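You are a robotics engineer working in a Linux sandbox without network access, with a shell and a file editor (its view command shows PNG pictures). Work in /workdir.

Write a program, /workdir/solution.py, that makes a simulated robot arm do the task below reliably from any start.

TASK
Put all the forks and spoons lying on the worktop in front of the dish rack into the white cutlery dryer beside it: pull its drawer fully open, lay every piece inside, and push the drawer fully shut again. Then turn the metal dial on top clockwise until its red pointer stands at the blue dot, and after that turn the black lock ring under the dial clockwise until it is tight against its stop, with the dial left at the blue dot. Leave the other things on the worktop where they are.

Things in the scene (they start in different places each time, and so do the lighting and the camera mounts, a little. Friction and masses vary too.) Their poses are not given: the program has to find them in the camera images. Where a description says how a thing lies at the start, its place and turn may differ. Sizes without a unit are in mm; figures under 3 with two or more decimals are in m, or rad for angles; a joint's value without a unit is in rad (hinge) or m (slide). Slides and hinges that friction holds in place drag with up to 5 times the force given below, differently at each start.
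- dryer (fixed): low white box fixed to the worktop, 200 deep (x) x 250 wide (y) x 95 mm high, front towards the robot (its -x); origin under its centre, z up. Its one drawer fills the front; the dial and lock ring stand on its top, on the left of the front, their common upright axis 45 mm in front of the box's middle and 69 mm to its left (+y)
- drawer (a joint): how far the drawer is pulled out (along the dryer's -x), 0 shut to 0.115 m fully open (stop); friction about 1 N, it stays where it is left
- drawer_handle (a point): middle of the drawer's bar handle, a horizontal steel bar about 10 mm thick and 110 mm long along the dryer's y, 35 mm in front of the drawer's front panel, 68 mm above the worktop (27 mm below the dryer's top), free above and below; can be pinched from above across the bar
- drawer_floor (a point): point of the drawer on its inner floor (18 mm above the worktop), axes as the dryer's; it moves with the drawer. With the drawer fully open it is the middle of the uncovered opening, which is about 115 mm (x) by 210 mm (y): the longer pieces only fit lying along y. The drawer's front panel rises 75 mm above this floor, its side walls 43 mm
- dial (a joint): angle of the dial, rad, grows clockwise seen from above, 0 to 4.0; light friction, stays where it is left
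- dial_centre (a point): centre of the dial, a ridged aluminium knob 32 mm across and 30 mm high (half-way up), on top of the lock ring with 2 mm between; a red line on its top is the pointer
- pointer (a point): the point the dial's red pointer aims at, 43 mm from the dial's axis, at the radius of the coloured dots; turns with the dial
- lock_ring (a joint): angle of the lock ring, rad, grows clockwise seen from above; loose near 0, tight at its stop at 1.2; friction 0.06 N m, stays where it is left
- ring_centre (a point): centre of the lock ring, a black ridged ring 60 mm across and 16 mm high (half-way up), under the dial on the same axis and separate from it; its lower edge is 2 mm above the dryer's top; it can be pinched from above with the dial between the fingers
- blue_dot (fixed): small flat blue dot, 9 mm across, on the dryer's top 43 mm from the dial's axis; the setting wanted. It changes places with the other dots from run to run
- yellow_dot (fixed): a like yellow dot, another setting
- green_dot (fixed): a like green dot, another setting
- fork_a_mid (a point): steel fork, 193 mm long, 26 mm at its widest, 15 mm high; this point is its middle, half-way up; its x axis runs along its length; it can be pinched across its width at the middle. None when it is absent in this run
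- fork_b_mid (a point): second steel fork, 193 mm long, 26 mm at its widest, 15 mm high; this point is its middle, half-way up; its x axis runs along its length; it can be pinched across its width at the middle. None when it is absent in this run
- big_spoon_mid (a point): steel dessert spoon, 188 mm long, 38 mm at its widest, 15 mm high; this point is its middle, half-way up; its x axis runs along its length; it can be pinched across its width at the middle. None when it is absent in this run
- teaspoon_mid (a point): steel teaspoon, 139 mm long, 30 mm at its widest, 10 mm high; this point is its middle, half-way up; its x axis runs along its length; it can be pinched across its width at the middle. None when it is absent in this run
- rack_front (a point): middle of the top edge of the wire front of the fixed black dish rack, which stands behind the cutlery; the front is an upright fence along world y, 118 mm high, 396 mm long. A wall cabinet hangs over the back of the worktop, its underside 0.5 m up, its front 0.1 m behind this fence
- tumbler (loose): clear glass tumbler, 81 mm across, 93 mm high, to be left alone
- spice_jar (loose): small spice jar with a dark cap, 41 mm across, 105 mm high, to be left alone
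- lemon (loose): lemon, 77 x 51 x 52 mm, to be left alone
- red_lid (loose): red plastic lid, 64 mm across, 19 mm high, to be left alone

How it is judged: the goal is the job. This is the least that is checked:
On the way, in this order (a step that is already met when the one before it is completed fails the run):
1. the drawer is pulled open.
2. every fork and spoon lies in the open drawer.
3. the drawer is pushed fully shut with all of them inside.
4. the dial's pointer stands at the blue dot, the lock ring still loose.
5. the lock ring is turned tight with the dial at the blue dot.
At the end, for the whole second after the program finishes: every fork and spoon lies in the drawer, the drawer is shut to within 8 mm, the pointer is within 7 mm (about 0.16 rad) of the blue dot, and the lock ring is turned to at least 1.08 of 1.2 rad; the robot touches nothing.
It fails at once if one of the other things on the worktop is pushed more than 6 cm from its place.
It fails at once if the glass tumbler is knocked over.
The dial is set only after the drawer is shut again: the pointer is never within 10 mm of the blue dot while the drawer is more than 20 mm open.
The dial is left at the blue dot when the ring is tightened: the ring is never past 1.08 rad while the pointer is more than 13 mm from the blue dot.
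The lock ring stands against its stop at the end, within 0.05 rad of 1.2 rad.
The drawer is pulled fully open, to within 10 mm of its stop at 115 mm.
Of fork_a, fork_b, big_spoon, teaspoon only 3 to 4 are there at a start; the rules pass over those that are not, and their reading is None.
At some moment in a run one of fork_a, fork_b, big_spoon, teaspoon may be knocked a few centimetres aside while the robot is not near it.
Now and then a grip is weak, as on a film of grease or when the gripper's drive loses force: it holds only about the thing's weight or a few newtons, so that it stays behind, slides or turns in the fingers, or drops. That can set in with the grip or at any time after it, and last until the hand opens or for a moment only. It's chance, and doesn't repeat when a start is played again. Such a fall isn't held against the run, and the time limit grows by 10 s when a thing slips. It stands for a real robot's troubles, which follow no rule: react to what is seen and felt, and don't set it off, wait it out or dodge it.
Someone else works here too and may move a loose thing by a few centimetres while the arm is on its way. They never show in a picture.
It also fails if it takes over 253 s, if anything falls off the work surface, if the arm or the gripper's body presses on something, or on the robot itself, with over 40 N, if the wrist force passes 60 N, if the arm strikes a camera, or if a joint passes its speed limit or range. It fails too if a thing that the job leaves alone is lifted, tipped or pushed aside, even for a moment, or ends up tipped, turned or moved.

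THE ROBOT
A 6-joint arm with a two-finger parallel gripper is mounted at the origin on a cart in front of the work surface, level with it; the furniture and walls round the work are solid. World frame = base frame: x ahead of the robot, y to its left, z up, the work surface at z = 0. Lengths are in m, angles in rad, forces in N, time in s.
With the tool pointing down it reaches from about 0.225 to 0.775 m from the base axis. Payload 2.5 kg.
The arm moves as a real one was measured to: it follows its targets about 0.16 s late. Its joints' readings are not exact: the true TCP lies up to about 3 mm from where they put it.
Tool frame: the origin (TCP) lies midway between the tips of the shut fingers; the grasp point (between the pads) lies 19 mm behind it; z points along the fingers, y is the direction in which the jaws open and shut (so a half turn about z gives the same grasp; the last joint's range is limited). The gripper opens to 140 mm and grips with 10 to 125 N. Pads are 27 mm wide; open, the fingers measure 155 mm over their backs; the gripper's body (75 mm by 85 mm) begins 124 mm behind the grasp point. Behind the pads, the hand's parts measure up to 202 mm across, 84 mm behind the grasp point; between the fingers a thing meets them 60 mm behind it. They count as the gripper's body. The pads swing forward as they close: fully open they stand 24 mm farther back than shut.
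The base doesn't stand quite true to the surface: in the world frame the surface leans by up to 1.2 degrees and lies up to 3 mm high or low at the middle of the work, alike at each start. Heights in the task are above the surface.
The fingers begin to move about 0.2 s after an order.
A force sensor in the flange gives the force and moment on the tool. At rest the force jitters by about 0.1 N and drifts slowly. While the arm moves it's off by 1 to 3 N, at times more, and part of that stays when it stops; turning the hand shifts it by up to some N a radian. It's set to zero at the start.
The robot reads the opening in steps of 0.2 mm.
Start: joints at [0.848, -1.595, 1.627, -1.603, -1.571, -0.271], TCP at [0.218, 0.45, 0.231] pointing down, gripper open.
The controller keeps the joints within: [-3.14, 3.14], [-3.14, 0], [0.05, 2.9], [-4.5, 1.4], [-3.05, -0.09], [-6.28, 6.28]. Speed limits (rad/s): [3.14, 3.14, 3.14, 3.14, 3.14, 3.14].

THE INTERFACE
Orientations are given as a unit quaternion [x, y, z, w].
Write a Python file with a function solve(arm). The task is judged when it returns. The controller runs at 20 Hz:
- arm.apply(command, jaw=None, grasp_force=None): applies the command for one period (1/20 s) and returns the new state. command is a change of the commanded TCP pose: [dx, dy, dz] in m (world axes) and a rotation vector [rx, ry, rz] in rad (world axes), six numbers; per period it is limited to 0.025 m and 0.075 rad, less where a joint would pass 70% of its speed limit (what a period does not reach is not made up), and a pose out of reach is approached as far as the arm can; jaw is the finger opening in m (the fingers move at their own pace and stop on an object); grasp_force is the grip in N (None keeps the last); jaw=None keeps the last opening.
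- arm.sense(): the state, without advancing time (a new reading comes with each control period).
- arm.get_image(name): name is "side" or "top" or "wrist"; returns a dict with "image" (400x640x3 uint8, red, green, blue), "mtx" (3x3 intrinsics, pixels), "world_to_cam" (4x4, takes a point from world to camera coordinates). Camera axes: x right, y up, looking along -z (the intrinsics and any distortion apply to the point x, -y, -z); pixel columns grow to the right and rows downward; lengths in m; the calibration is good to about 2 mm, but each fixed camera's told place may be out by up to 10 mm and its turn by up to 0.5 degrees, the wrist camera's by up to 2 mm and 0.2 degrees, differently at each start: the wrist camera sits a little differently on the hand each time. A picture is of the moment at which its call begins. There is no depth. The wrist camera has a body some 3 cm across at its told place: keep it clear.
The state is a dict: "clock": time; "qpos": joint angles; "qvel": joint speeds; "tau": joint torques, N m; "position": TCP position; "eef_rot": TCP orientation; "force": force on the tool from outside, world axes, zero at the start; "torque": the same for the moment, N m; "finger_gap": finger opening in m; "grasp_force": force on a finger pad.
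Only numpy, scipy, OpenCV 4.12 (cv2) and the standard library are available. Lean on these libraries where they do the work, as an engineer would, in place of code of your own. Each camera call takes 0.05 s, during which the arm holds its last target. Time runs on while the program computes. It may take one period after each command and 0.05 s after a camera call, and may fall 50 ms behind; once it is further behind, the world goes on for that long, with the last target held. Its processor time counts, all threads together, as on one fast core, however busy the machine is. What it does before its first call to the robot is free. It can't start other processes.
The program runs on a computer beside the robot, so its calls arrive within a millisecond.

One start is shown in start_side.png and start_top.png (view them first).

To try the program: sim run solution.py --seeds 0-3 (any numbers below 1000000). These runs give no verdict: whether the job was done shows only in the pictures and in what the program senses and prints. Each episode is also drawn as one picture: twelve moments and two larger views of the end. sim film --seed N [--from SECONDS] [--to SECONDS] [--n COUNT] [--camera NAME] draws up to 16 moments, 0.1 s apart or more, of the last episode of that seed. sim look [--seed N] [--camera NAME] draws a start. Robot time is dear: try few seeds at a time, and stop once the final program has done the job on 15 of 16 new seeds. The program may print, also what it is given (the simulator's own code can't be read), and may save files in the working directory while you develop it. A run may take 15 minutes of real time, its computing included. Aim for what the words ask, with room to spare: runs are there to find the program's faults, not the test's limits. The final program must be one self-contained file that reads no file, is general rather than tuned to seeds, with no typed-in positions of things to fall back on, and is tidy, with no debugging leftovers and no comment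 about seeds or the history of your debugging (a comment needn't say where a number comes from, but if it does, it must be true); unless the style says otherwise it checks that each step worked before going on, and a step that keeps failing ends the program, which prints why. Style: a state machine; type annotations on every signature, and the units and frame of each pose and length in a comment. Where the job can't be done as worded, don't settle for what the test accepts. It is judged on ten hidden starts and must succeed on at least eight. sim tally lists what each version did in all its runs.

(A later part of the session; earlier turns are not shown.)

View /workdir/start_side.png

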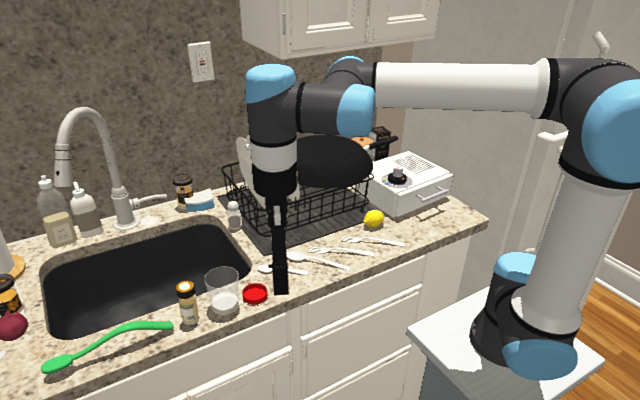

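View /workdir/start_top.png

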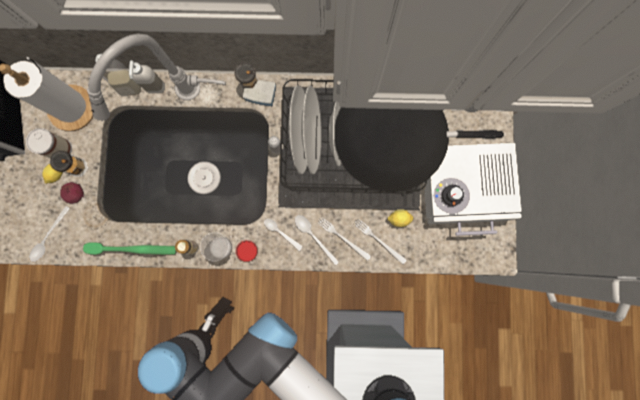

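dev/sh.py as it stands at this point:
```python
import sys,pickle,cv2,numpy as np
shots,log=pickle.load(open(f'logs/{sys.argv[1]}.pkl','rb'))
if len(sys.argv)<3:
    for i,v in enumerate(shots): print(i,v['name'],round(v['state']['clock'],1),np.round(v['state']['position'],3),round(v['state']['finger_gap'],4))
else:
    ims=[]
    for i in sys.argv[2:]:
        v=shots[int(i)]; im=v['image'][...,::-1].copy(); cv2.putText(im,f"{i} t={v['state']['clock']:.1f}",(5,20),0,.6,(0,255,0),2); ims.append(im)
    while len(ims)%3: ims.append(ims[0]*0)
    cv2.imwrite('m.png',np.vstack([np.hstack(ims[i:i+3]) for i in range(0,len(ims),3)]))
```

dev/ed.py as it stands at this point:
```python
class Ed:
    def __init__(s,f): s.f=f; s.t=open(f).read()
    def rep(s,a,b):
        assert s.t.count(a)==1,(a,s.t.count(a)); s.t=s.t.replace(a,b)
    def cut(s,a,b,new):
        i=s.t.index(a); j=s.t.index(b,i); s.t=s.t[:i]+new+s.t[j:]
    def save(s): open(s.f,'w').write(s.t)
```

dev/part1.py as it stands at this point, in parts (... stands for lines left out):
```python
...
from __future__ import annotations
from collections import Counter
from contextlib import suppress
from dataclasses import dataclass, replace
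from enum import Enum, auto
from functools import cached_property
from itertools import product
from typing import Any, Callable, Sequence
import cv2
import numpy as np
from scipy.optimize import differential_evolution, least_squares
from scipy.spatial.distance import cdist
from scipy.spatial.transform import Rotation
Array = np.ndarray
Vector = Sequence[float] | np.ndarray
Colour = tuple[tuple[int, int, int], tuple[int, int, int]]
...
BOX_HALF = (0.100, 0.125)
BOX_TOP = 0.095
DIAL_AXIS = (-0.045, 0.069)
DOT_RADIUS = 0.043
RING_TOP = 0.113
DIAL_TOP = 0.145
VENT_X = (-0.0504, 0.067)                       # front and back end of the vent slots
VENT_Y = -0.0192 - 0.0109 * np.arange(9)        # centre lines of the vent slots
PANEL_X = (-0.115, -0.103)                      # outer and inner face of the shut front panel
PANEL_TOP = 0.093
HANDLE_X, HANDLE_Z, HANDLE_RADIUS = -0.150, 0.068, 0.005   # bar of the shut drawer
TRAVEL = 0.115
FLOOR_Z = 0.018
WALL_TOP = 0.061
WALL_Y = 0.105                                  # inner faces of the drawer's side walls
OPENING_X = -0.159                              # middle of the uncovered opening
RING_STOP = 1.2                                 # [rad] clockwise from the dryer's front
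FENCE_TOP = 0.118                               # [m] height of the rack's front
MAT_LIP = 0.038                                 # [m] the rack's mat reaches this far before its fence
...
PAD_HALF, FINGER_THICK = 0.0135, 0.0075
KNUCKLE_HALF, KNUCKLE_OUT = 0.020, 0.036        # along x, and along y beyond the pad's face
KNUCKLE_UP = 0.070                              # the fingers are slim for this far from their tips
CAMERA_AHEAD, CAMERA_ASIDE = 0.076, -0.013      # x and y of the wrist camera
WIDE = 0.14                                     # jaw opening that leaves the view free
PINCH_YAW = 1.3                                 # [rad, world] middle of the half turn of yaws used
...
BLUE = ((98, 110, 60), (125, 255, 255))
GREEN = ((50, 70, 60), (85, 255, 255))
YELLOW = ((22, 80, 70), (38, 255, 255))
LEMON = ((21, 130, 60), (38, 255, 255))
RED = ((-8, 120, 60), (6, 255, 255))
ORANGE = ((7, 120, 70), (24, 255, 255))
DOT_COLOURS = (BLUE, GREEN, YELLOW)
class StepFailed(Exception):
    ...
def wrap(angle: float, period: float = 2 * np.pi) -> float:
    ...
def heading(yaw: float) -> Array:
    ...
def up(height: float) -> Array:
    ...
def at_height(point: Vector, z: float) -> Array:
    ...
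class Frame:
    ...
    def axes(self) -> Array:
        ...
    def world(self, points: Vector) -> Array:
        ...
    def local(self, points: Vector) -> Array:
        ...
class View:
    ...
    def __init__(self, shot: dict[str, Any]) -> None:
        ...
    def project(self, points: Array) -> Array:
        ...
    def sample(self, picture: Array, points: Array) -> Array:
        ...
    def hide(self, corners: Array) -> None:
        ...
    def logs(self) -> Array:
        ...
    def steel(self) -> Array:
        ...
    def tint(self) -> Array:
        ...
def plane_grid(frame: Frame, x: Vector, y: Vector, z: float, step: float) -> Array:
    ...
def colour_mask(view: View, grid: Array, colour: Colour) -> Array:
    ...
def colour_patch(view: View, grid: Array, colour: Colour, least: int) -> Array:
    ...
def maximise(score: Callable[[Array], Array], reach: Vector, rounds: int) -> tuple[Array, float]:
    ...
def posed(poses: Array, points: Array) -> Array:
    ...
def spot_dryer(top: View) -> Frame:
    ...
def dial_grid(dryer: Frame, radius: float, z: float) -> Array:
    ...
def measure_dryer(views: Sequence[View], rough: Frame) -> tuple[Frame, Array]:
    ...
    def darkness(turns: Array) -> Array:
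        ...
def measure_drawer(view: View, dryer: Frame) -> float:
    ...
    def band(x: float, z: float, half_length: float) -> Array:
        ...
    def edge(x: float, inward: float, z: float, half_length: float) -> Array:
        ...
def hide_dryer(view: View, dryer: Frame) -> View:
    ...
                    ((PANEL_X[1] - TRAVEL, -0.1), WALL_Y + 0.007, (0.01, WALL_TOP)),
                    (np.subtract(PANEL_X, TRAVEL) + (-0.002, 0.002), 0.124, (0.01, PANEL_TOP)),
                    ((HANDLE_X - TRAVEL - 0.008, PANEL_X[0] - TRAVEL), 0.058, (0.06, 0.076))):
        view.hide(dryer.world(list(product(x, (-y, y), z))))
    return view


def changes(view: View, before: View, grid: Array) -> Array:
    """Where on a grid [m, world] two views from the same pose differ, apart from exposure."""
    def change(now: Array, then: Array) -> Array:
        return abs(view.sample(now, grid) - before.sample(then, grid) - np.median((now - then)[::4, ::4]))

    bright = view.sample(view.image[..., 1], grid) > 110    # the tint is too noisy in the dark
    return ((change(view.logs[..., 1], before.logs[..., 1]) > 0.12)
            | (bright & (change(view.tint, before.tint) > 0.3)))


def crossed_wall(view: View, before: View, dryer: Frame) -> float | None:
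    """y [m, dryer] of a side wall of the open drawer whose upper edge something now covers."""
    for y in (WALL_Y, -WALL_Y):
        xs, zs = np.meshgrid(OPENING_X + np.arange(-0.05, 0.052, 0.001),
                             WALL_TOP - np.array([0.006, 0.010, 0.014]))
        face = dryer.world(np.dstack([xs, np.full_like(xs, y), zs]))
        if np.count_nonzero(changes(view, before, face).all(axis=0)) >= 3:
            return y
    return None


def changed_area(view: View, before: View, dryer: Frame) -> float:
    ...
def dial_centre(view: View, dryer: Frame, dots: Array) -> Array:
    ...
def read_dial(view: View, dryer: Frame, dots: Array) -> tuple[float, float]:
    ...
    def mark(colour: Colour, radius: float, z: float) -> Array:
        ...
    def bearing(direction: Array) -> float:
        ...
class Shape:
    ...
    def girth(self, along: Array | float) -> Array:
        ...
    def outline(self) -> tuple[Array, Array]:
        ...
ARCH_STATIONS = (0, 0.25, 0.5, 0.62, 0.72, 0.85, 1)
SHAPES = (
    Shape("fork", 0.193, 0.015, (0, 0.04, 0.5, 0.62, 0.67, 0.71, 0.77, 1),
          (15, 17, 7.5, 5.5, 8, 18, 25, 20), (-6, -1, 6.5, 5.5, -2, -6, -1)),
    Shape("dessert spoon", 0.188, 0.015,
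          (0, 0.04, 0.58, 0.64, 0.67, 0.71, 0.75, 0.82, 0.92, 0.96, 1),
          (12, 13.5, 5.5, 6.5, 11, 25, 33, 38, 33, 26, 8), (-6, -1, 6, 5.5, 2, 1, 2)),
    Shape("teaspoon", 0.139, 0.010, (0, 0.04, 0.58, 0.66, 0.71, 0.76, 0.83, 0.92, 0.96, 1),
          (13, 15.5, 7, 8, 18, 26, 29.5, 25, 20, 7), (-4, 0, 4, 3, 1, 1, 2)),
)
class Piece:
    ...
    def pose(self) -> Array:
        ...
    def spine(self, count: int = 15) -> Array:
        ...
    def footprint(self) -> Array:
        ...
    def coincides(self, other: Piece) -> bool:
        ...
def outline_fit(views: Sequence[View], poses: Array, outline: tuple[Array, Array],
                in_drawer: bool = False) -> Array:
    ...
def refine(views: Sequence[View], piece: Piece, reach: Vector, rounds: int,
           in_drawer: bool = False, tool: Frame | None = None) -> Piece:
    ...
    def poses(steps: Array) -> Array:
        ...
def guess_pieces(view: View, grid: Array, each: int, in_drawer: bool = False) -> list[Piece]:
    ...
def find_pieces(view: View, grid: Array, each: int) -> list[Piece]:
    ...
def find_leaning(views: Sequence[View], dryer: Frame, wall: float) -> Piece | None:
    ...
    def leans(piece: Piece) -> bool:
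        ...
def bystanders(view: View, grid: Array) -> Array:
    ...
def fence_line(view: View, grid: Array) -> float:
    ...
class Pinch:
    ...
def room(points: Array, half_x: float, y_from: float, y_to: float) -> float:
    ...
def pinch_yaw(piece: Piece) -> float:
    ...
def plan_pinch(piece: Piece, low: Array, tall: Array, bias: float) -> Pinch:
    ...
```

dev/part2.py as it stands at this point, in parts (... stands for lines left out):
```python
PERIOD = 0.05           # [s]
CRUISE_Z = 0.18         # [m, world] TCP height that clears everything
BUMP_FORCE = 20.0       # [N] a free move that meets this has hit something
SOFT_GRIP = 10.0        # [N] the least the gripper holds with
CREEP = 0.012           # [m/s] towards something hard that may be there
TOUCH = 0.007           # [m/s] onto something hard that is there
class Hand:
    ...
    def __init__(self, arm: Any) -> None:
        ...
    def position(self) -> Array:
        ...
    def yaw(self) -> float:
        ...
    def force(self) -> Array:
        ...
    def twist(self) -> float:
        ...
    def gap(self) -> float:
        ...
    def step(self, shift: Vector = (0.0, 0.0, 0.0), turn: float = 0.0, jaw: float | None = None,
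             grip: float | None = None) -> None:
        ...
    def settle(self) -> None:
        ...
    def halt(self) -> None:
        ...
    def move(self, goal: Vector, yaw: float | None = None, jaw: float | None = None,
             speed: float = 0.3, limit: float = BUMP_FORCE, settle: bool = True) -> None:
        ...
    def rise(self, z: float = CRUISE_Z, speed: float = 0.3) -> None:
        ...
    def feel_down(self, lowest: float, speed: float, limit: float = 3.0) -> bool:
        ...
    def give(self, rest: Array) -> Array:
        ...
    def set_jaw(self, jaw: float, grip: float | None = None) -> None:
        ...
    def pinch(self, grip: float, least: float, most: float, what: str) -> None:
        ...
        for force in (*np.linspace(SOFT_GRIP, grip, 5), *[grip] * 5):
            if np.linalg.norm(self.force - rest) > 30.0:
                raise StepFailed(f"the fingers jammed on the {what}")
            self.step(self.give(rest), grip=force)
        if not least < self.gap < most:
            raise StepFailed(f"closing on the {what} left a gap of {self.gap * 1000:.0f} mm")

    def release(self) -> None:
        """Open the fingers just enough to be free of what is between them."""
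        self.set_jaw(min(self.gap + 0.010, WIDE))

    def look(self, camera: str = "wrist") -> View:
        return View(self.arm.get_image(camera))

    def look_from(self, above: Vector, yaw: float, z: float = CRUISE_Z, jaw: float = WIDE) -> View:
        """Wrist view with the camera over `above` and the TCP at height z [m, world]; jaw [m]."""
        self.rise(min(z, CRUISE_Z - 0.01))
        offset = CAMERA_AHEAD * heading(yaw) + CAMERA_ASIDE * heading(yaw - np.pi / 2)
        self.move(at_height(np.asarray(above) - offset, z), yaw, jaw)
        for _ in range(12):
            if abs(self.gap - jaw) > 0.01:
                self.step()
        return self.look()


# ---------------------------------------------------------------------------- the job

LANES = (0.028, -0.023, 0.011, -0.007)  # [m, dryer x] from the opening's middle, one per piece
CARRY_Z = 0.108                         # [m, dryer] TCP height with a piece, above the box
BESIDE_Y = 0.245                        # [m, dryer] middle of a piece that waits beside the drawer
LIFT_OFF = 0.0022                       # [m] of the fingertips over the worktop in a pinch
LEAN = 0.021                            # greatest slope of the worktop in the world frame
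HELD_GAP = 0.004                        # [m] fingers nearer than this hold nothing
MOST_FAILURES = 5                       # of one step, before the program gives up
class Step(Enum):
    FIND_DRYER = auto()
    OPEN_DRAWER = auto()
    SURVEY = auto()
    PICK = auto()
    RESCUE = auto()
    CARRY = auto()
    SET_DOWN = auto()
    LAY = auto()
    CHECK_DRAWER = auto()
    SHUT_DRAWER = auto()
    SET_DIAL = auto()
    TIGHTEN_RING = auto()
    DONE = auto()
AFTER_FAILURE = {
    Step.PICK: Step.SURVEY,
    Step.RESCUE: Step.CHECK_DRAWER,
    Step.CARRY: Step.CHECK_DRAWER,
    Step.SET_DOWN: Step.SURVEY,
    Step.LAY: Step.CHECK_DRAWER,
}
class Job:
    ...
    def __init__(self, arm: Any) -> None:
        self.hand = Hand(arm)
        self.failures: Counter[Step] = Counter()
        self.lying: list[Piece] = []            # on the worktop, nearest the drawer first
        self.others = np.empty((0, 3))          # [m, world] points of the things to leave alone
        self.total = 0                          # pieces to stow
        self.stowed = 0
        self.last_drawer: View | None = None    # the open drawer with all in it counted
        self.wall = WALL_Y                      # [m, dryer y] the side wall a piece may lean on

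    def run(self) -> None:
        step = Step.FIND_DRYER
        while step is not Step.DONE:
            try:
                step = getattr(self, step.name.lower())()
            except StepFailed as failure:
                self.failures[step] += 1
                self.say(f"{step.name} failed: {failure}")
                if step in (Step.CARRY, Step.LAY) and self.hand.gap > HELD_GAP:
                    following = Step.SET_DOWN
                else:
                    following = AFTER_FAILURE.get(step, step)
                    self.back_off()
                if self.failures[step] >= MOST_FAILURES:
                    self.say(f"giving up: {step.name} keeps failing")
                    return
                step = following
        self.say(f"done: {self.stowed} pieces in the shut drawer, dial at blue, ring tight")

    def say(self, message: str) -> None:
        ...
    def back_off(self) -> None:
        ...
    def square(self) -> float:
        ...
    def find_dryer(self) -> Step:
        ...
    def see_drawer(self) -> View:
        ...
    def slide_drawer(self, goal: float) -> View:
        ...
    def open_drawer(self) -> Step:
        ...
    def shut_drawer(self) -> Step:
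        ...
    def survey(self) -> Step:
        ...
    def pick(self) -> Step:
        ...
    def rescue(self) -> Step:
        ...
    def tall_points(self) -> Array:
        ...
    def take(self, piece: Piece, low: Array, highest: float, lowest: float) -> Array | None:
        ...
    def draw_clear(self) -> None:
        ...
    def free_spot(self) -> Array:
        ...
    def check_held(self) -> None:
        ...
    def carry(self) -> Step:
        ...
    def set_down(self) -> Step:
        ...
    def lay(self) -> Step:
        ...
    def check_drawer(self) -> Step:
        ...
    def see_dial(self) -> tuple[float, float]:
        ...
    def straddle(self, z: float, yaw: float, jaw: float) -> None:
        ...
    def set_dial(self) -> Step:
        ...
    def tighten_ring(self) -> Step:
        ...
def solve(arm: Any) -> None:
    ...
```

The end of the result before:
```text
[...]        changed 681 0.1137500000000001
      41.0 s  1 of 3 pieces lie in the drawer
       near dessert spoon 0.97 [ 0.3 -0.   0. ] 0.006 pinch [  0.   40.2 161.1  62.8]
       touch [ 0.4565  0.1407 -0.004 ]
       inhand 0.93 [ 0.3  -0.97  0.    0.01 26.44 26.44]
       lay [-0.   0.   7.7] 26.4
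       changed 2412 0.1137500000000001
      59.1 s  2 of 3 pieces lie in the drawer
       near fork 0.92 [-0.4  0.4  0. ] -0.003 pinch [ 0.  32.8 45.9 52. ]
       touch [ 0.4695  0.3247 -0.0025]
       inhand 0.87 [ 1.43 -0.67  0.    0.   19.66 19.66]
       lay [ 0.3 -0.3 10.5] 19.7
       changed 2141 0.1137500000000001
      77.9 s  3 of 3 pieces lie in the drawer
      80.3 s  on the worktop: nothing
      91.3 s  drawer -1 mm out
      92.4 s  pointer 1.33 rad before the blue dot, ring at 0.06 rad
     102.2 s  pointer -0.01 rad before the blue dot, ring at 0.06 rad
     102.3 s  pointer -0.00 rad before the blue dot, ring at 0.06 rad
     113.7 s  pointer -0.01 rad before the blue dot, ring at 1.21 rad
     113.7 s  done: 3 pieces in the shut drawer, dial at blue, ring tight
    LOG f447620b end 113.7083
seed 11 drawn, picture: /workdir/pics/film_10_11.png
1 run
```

```bash
cd /workdir/dev; cat > pk.py <<'E'
import sys,pickle,numpy as np
np.set_printoptions(precision=1,suppress=True,linewidth=200)
for n in sys.argv[1:]:
    shots,log=pickle.load(open(f'logs/{n}.pkl','rb')); F=np.array([np.linalg.norm(l[2]['force']) for l in log])
    for i in range(len(F)):
        if F[i]>19 and F[i]==F[max(0,i-10):i+10].max(): s=log[i][2]; print(n,round(s['clock'],2),s['position']*1000,s['force'],round(s['finger_gap']*1000,1))
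E
python3 pk.py f447620b; python3 sh.py f447620b;  python3 sh.py f447620b 3 7 8 9 11 12 13 16 17
```

View /workdir/dev/m.png

```text
f447620b 16.5 [ 361.3 -216.    50.2] [ 19.   -9.3 -10.5] 9.3
f447620b 39.33 [ 494.2 -232.3   19.1] [-60.   14.6  42. ] 30.1
f447620b 48.48 [456.5 140.7  -4. ] [-9.9 -1.2 23.3] 40.2
f447620b 89.51 [ 477.  -226.6   48.4] [-18.7   8.4  10.1] 9.3
f447620b 106.56 [ 589.4 -170.1   90.2] [-21.    1.   14.5] 60.8
0 top 0.1 [0.218 0.45  0.231] 0.1399
1 wrist 4.1 [ 0.466 -0.239  0.19 ] 0.1399
2 wrist 5.1 [ 0.555 -0.249  0.19 ] 0.1399
3 wrist 18.6 [ 0.477 -0.274  0.18 ] 0.1399
4 wrist 21.0 [0.393 0.11  0.25 ] 0.1399
5 wrist 24.7 [ 0.468 -0.118  0.19 ] 0.1399
6 wrist 26.0 [ 0.534 -0.097  0.19 ] 0.1399
7 wrist 28.0 [ 0.49  -0.065  0.055] 0.0355
8 wrist 35.2 [0.475 0.019 0.101] 0.0224
9 wrist 41.0 [ 0.477 -0.274  0.18 ] 0.1399
10 wrist 43.3 [0.42  0.102 0.19 ] 0.1399
11 wrist 45.2 [0.456 0.141 0.058] 0.0402
12 wrist 52.1 [0.475 0.019 0.101] 0.0264
13 wrist 59.2 [ 0.477 -0.274  0.18 ] 0.1399
14 wrist 62.3 [0.439 0.285 0.19 ] 0.1399
15 wrist 64.2 [0.47  0.325 0.057] 0.0328
16 wrist 71.1 [0.475 0.019 0.101] 0.0197
17 wrist 78.0 [ 0.477 -0.274  0.18 ] 0.1399
18 wrist 80.3 [0.393 0.11  0.25 ] 0.1399
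19 wrist 91.4 [ 0.477 -0.274  0.18 ] 0.1399
20 wrist 92.5 [ 0.581 -0.231  0.18 ] 0.08
21 wrist 102.3 [ 0.581 -0.23   0.18 ] 0.08
22 wrist 102.4 [ 0.581 -0.231  0.18 ] 0.08
23 wrist 113.7 [ 0.581 -0.231  0.18 ] 0.08
```

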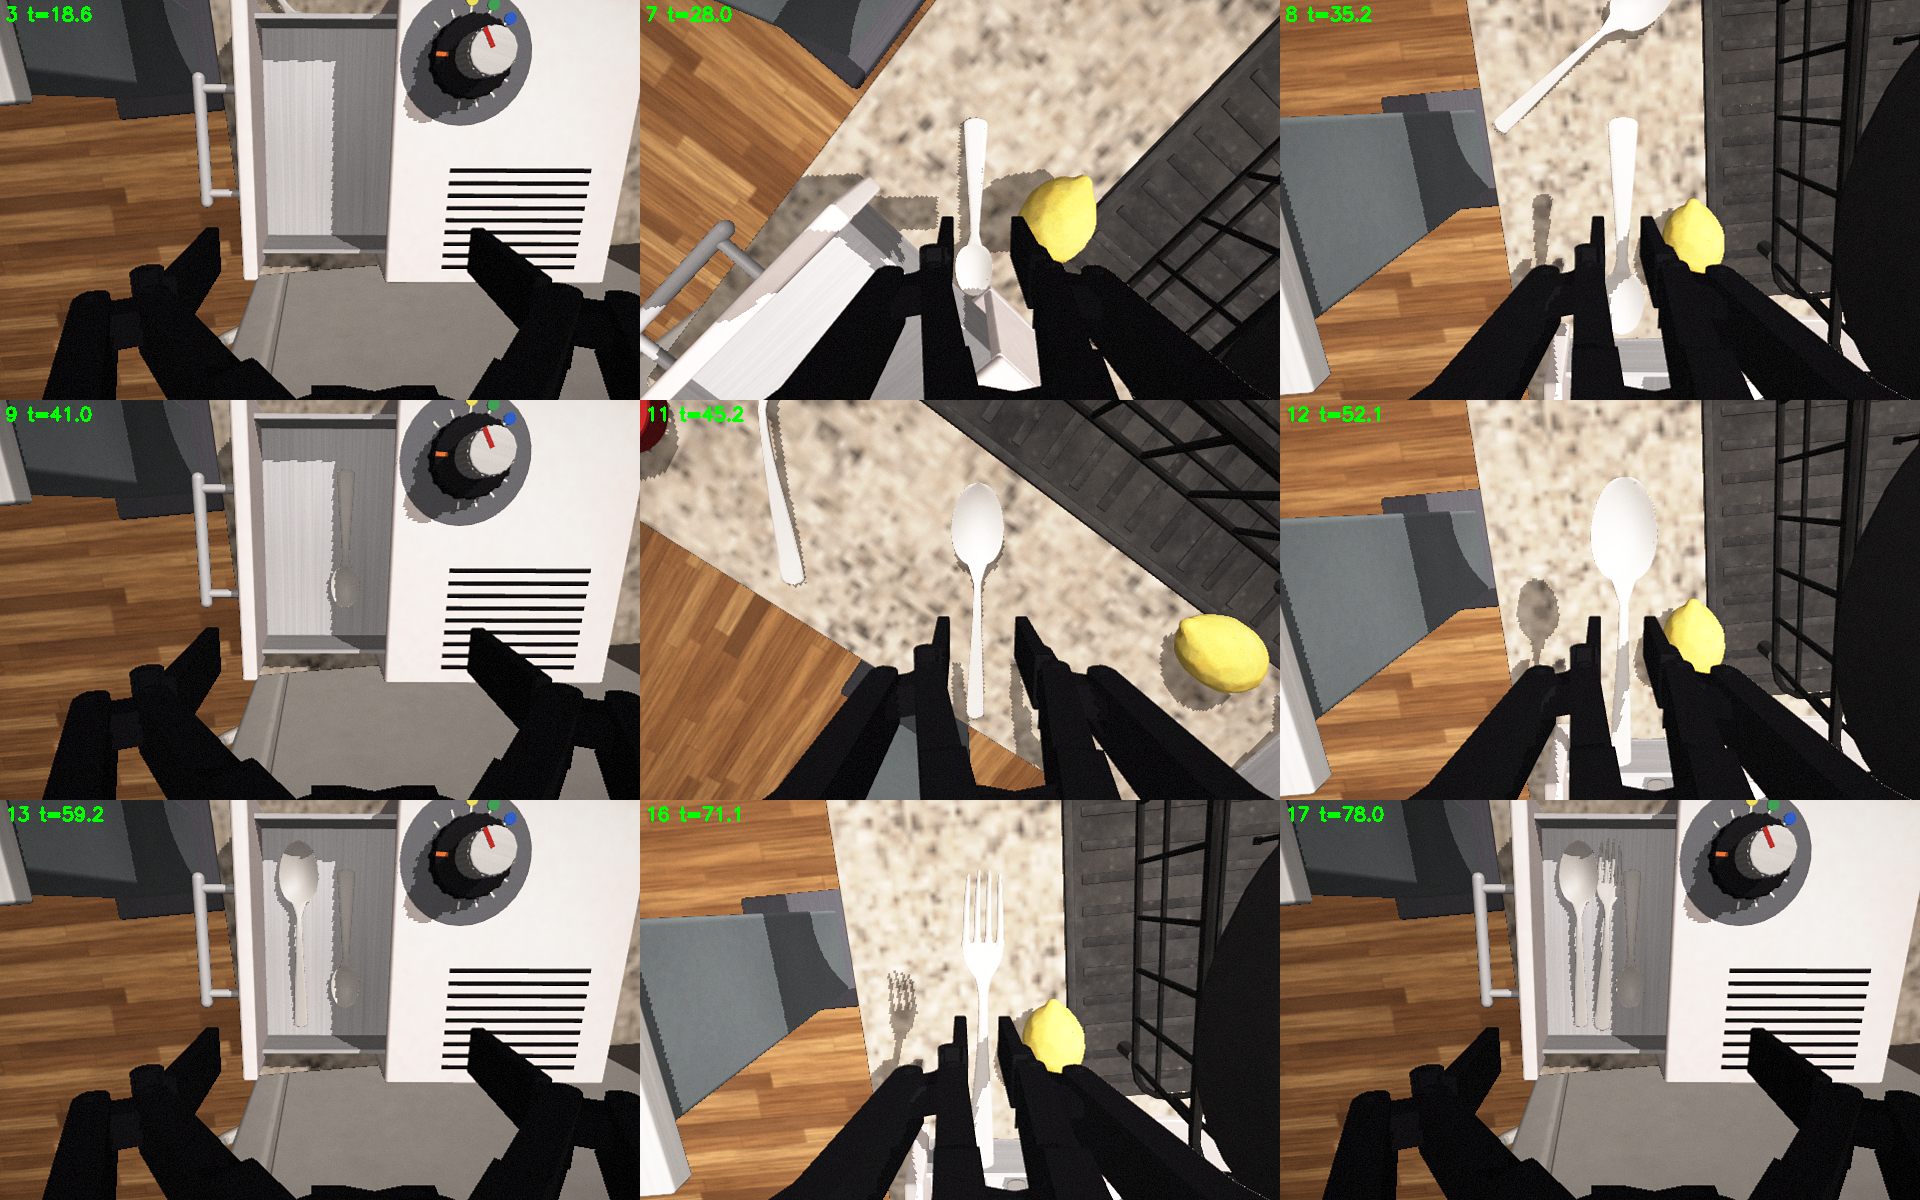

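```bash
cd /workdir/dev; python3 - <<'E'
from ed import Ed
e=Ed('part1.py')
e.cut('def changes','def crossed_wall','''def changes(view: View, before: View, grid: Array) -> Array:
    """Where on a grid [m, world] two views from the same pose differ, apart from exposure."""
    now, then = (cv2.GaussianBlur(v.image.astype(np.float32), (0, 0), 1.2) for v in (view, before))
    gain = np.median((now[::4, ::4] + 1.0) / (then[::4, ::4] + 1.0), axis=(0, 1))
    then = before.sample(then, grid) * gain
    change = view.sample(now, grid) - then
    shade = change.mean(axis=2)
    return (abs(shade) > 3.0 + 0.12 * then.mean(axis=2)) | (np.ptp(change, axis=2) > 4.5)


''')
e.save()
e=Ed('part2.py')
e.rep("(0.028, -0.023, 0.011, -0.007)","(0.019, -0.019, 0.006, -0.006)")
e.cut('    def release','    def look(','''    def release(self) -> None:
        """Open the fingers gently, just enough to be free of what is between them."""
        rest, free = self.force, min(self.gap + 0.008, WIDE)
        for jaw in np.linspace(self.gap, free, 7):
            self.step(self.give(rest), jaw=jaw, grip=SOFT_GRIP)
        self.set_jaw(free, SOFT_GRIP)

''')
e.rep("> 0.0004:\n            self.stowed","> 0.0005:\n            self.stowed")
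e.save()
E
cat > t4.py <<'E'
from part1 import *
import pickle
out=[]
for n,ix in (('f447620b',(3,9,13,17)),('5e6d07db',(4,12,19,26,33))):
    shots,log=pickle.load(open(f'logs/{n}.pkl','rb'))
    d,dots=measure_dryer([View(shots[2]),View(shots[1])],spot_dryer(View(shots[0])))
    V=[View(shots[i]) for i in ix]
    print([(crossed_wall(b,a,d),round(changed_area(b,a,d)*1e6)) for a,b in zip(V,V[1:])])
    out+=[changes(b,a,plane_grid(d,(-.24,.1),(-.13,.13),.018,.001)).T*255 for a,b in zip(V,V[1:])]
out.append(changes(View(shots[3]),View(shots[3]),plane_grid(d,(-.24,.1),(-.13,.13),.018,.001)).T*255)
cv2.imwrite('m.png',np.vstack([np.hstack(out[:4]),np.hstack(out[4:])]).astype(np.uint8))
E
python3 t4.py
```

View /workdir/dev/m.png

```text
[(None, 2157), (None, 3898), (None, 4132)]
[(None, 1744), (None, 2224), (None, 4244), (None, 4363)]
```

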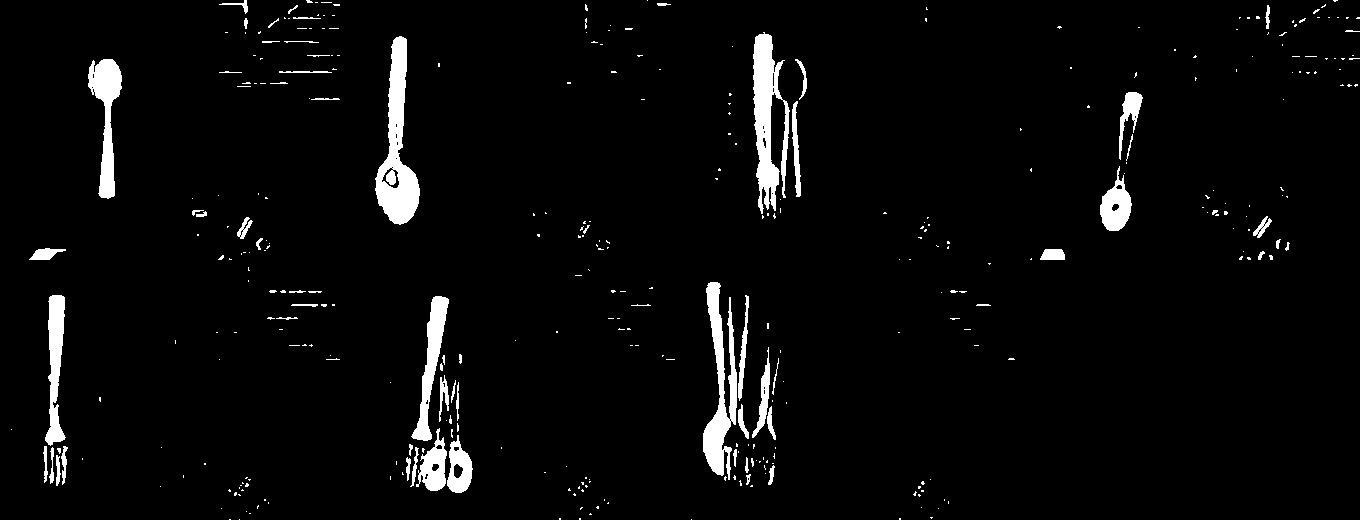

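```bash
cd /workdir; cat dev/part1.py dev/part2.py dev/wrap.py > dev/run.py; sim run dev/run.py --seeds 10,12,20,23
```

```text
seed 10: ran (111.09 s, 2.84 s of it while the program computed)
  peaks (forces smoothed over 0.04 s; joint_speed as a share of its limit): {'wrist_N': 21.57, 'joint_speed': 0.56}; upsets: ['big_spoon knocked at 15.1 s']
  printed:
       9.1 s  dryer at [ 0.658 -0.25  -0.007], yaw -0.080
      18.2 s  drawer 114 mm out
      20.6 s  on the worktop: fork, teaspoon, dessert spoon
       near fork 0.94 [1.  0.6 0. ] -0.004 pinch [ 0.  32.8 20.5 30.3]
       touch [ 0.4633 -0.0607 -0.0051]
       inhand 0.75 [ 1.42  4.64  0.   -0.03 19.89 19.89]
       lay [-0.   0.   7.7] 19.9
       changed 3014 0.11425000000000012
      39.2 s  1 of 3 pieces lie in the drawer
       near teaspoon 0.99 [ 0.  -0.2  0. ] 0.01 pinch [ 0.  35.4  8.  63.9]
       touch [ 0.4478  0.1285 -0.0037]
       inhand 0.88 [-0.89  0.    0.   -0.   22.15 22.15]
       lay [-0.   0.   7.7] 22.1
       changed 2569 0.11425000000000012
      56.8 s  2 of 3 pieces lie in the drawer
       near dessert spoon 0.95 [-0.5 -0.3  0. ] 0.013 pinch [  0.   40.2 234.4  29.1]
       touch [ 0.4988  0.2336 -0.0037]
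       inhand 0.74 [-1.41 -0.15  0.    0.01 26.67 26.67]
       lay [ 0.5 -0.1 15.3] 26.7
       changed 8437 0.11425000000000012
      74.8 s  3 of 3 pieces lie in the drawer
      77.2 s  on the worktop: nothing
      88.6 s  drawer -0 mm out
      89.7 s  pointer 0.97 rad before the blue dot, ring at 0.14 rad
      98.5 s  pointer -0.00 rad before the blue dot, ring at 0.14 rad
      98.6 s  pointer -0.01 rad before the blue dot, ring at 0.14 rad
     109.7 s  pointer -0.01 rad before the blue dot, ring at 1.21 rad
     109.7 s  done: 3 pieces in the shut drawer, dial at blue, ring tight
    LOG 9052dde7 end 109.7167
seed 12: ran (128.47 s, 3.98 s of it while the program computed)
  peaks (forces smoothed over 0.04 s; joint_speed as a share of its limit): {'wrist_N': 19.6, 'joint_speed': 0.58}; upsets: ['fork_a knocked at 14.1 s']
  printed:
       9.2 s  dryer at [ 0.632 -0.23  -0.007], yaw -0.076
      18.4 s  drawer 114 mm out
      20.7 s  on the worktop: fork, teaspoon, dessert spoon
       near fork 0.99 [-0.1 -0.   0. ] 0.013 pinch [10.  33.4  8.3 44.2]
       touch [ 0.4814  0.0488 -0.0046]
       inhand 0.81 [18.84  0.47 10.    0.01 20.34 20.34]
      32.4 s  CARRY failed: the fork has slid or turned in the fingers
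      41.5 s  on the worktop: fork, teaspoon, dessert spoon
       near fork 0.98 [-0.5  0.4  0. ] 0.012 pinch [ 0.  32.8 33.2 78.3]
       touch [ 0.4597  0.0284 -0.0044]
       inhand 0.84 [-0.74 -2.66  0.    0.05 19.66 19.66]
       lay [-0.1  0.   7.7] 19.7
       changed 1940 0.1140000000000001
      57.8 s  1 of 3 pieces lie in the drawer
       near teaspoon 0.99 [0.4 0.8 0. ] -0.003 pinch [  0.   35.4 137.   48.7]
       touch [ 0.4769  0.1451 -0.004 ]
       inhand 0.87 [ 0.84  1.2   0.   -0.03 22.15 22.15]
       lay [-0.   0.   7.7] 22.1
       changed 2145 0.1140000000000001
      75.4 s  2 of 3 pieces lie in the drawer
       near dessert spoon 0.93 [-0.1  1.3  0. ] -0.018 pinch [ 0.  40.2 41.9 48.4]
       touch [ 0.4741  0.3215 -0.003 ]
       inhand 0.79 [-1.28  0.68  0.    0.02 26.89 26.89]
       lay [ 0.3 -0.1 15.2] 26.9
       changed 6498 0.1140000000000001
      94.0 s  3 of 3 pieces lie in the drawer
      96.4 s  on the worktop: nothing
     107.7 s  drawer -0 mm out
     108.8 s  pointer 0.42 rad before the blue dot, ring at 0.09 rad
     115.8 s  pointer -0.01 rad before the blue dot, ring at 0.09 rad
     115.8 s  pointer -0.01 rad before the blue dot, ring at 0.09 rad
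     127.0 s  pointer -0.00 rad before the blue dot, ring at 1.21 rad
     127.0 s  done: 3 pieces in the shut drawer, dial at blue, ring tight
    LOG a33b9173 end 127.1
seed 20: ran (112.12 s, 5.97 s of it while the program computed)
  peaks (forces smoothed over 0.04 s; joint_speed as a share of its limit): {'wrist_N': 18.99, 'joint_speed': 0.52}; upsets: ['fork_a was moved 26 mm at 2.1 s']
  printed:
       9.3 s  dryer at [ 0.663 -0.241 -0.007], yaw -0.012
      18.9 s  drawer 115 mm out
      21.2 s  on the worktop: fork, teaspoon, fork, dessert spoon
       near fork 0.96 [-0.1  0.2  0. ] 0.01 pinch [ 0.  32.8 57.4 73.5]
       touch [ 0.442   0.0249 -0.0042]
       inhand 0.43 [-19.1    2.11   0.     0.03  19.66  19.66]
      31.9 s  CARRY failed: the fork has slid or turned in the fingers
      41.1 s  on the worktop: fork, teaspoon, fork, dessert spoon
       near fork 0.97 [-0.   0.6  0. ] 0.015 pinch [ 0.  32.8 23.7 71.5]
       touch [ 0.4654  0.0055 -0.0046]
       inhand 0.45 [-19.14   2.32   0.     0.02  19.89  19.89]
      51.6 s  CARRY failed: the fork has slid or turned in the fingers
      60.8 s  on the worktop: fork, teaspoon, fork, dessert spoon
       near fork 0.97 [0.7 0.4 0. ] 0.015 pinch [-15.   32.   24.4  73.4]
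       touch [ 0.4652  0.0226 -0.0044]
       inhand 0.55 [-34.99   1.02 -15.     0.03  18.76  18.76]
      71.3 s  CARRY failed: the fork has slid or turned in the fingers
      80.5 s  on the worktop: fork, teaspoon, fork, dessert spoon
       near fork 0.92 [-0.5  0.2  0. ] 0.012 pinch [10.  33.4 21.2 70.5]
       touch [ 0.4682 -0.0049 -0.0048]
       inhand 0.43 [-0.26 -3.49 10.    0.01 20.34 20.34]
      91.0 s  CARRY failed: the fork has slid or turned in the fingers
     100.2 s  on the worktop: fork, teaspoon, fork, dessert spoon
       near fork 0.95 [1.1 0.9 0. ] 0.011 pinch [ 0.  32.8 22.1 73. ]
       touch [ 0.4654  0.009  -0.0046]
       inhand 0.44 [-18.81   2.24   0.     0.02  19.66  19.66]
     110.7 s  CARRY failed: the fork has slid or turned in the fingers
     110.7 s  giving up: CARRY keeps failing
    LOG 84eccd5c end 110.7333
seed 23: ran (112.41 s, 3.31 s of it while the program computed)
  peaks (forces smoothed over 0.04 s; joint_speed as a share of its limit): {'wrist_N': 20.91, 'joint_speed': 0.56}; upsets: ['fork_a was moved 27 mm at 2.0 s', 'teaspoon knocked at 30.6 s']
  printed:
       9.6 s  dryer at [ 0.65  -0.239 -0.007], yaw -0.091
      19.1 s  drawer 114 mm out
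      21.5 s  on the worktop: fork, fork, teaspoon
       near fork 0.99 [1.9 0.3 0. ] 0.018 pinch [ 0.  32.8 31.6 39.7]
       touch [ 0.4838  0.0486 -0.0044]
       inhand 0.96 [-1.27 -1.29  0.    0.01 19.44 19.66]
       lay [-0.   0.   7.7] 19.4
       changed 2883 0.11425000000000012
      38.3 s  1 of 3 pieces lie in the drawer
       near fork 0.93 [-0.1  0.7  0. ] 0.002 pinch [ 0.  32.8 57.5 75.8]
       touch [ 0.4339  0.1213 -0.0035]
       inhand 0.85 [ 2.93 -0.25  0.    0.   19.66 19.66]
       lay [-0.   0.   7.7] 19.7
       changed 3228 0.11425000000000012
      55.7 s  2 of 3 pieces lie in the drawer
       near teaspoon 0.92 [0.1 0.3 0. ] 0.004 pinch [ 0.  35.4 70.9 78.8]
       touch [ 0.4287  0.2697 -0.0026]
       inhand 0.86 [ 2.06 -1.76  0.    0.04 21.24 22.15]
       lay [ 0.2 -0.1 15.7] 21.2
       changed 4799 0.11425000000000012
      75.3 s  3 of 3 pieces lie in the drawer
      77.7 s  on the worktop: nothing
      88.8 s  drawer -0 mm out
      89.9 s  pointer 1.26 rad before the blue dot, ring at 0.03 rad
      99.5 s  pointer -0.00 rad before the blue dot, ring at 0.03 rad
      99.6 s  pointer -0.02 rad before the blue dot, ring at 0.03 rad
     111.0 s  pointer -0.01 rad before the blue dot, ring at 1.20 rad
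     111.0 s  done: 3 pieces in the shut drawer, dial at blue, ring tight
    LOG 725fb431 end 111.0333
seed 10 drawn, picture: /workdir/pics/film_14_10.png
seed 12 drawn, picture: /workdir/pics/film_14_12.png
seed 20 drawn, picture: /workdir/pics/film_14_20.png
seed 23 drawn, picture: /workdir/pics/film_14_23.png
4 run
```

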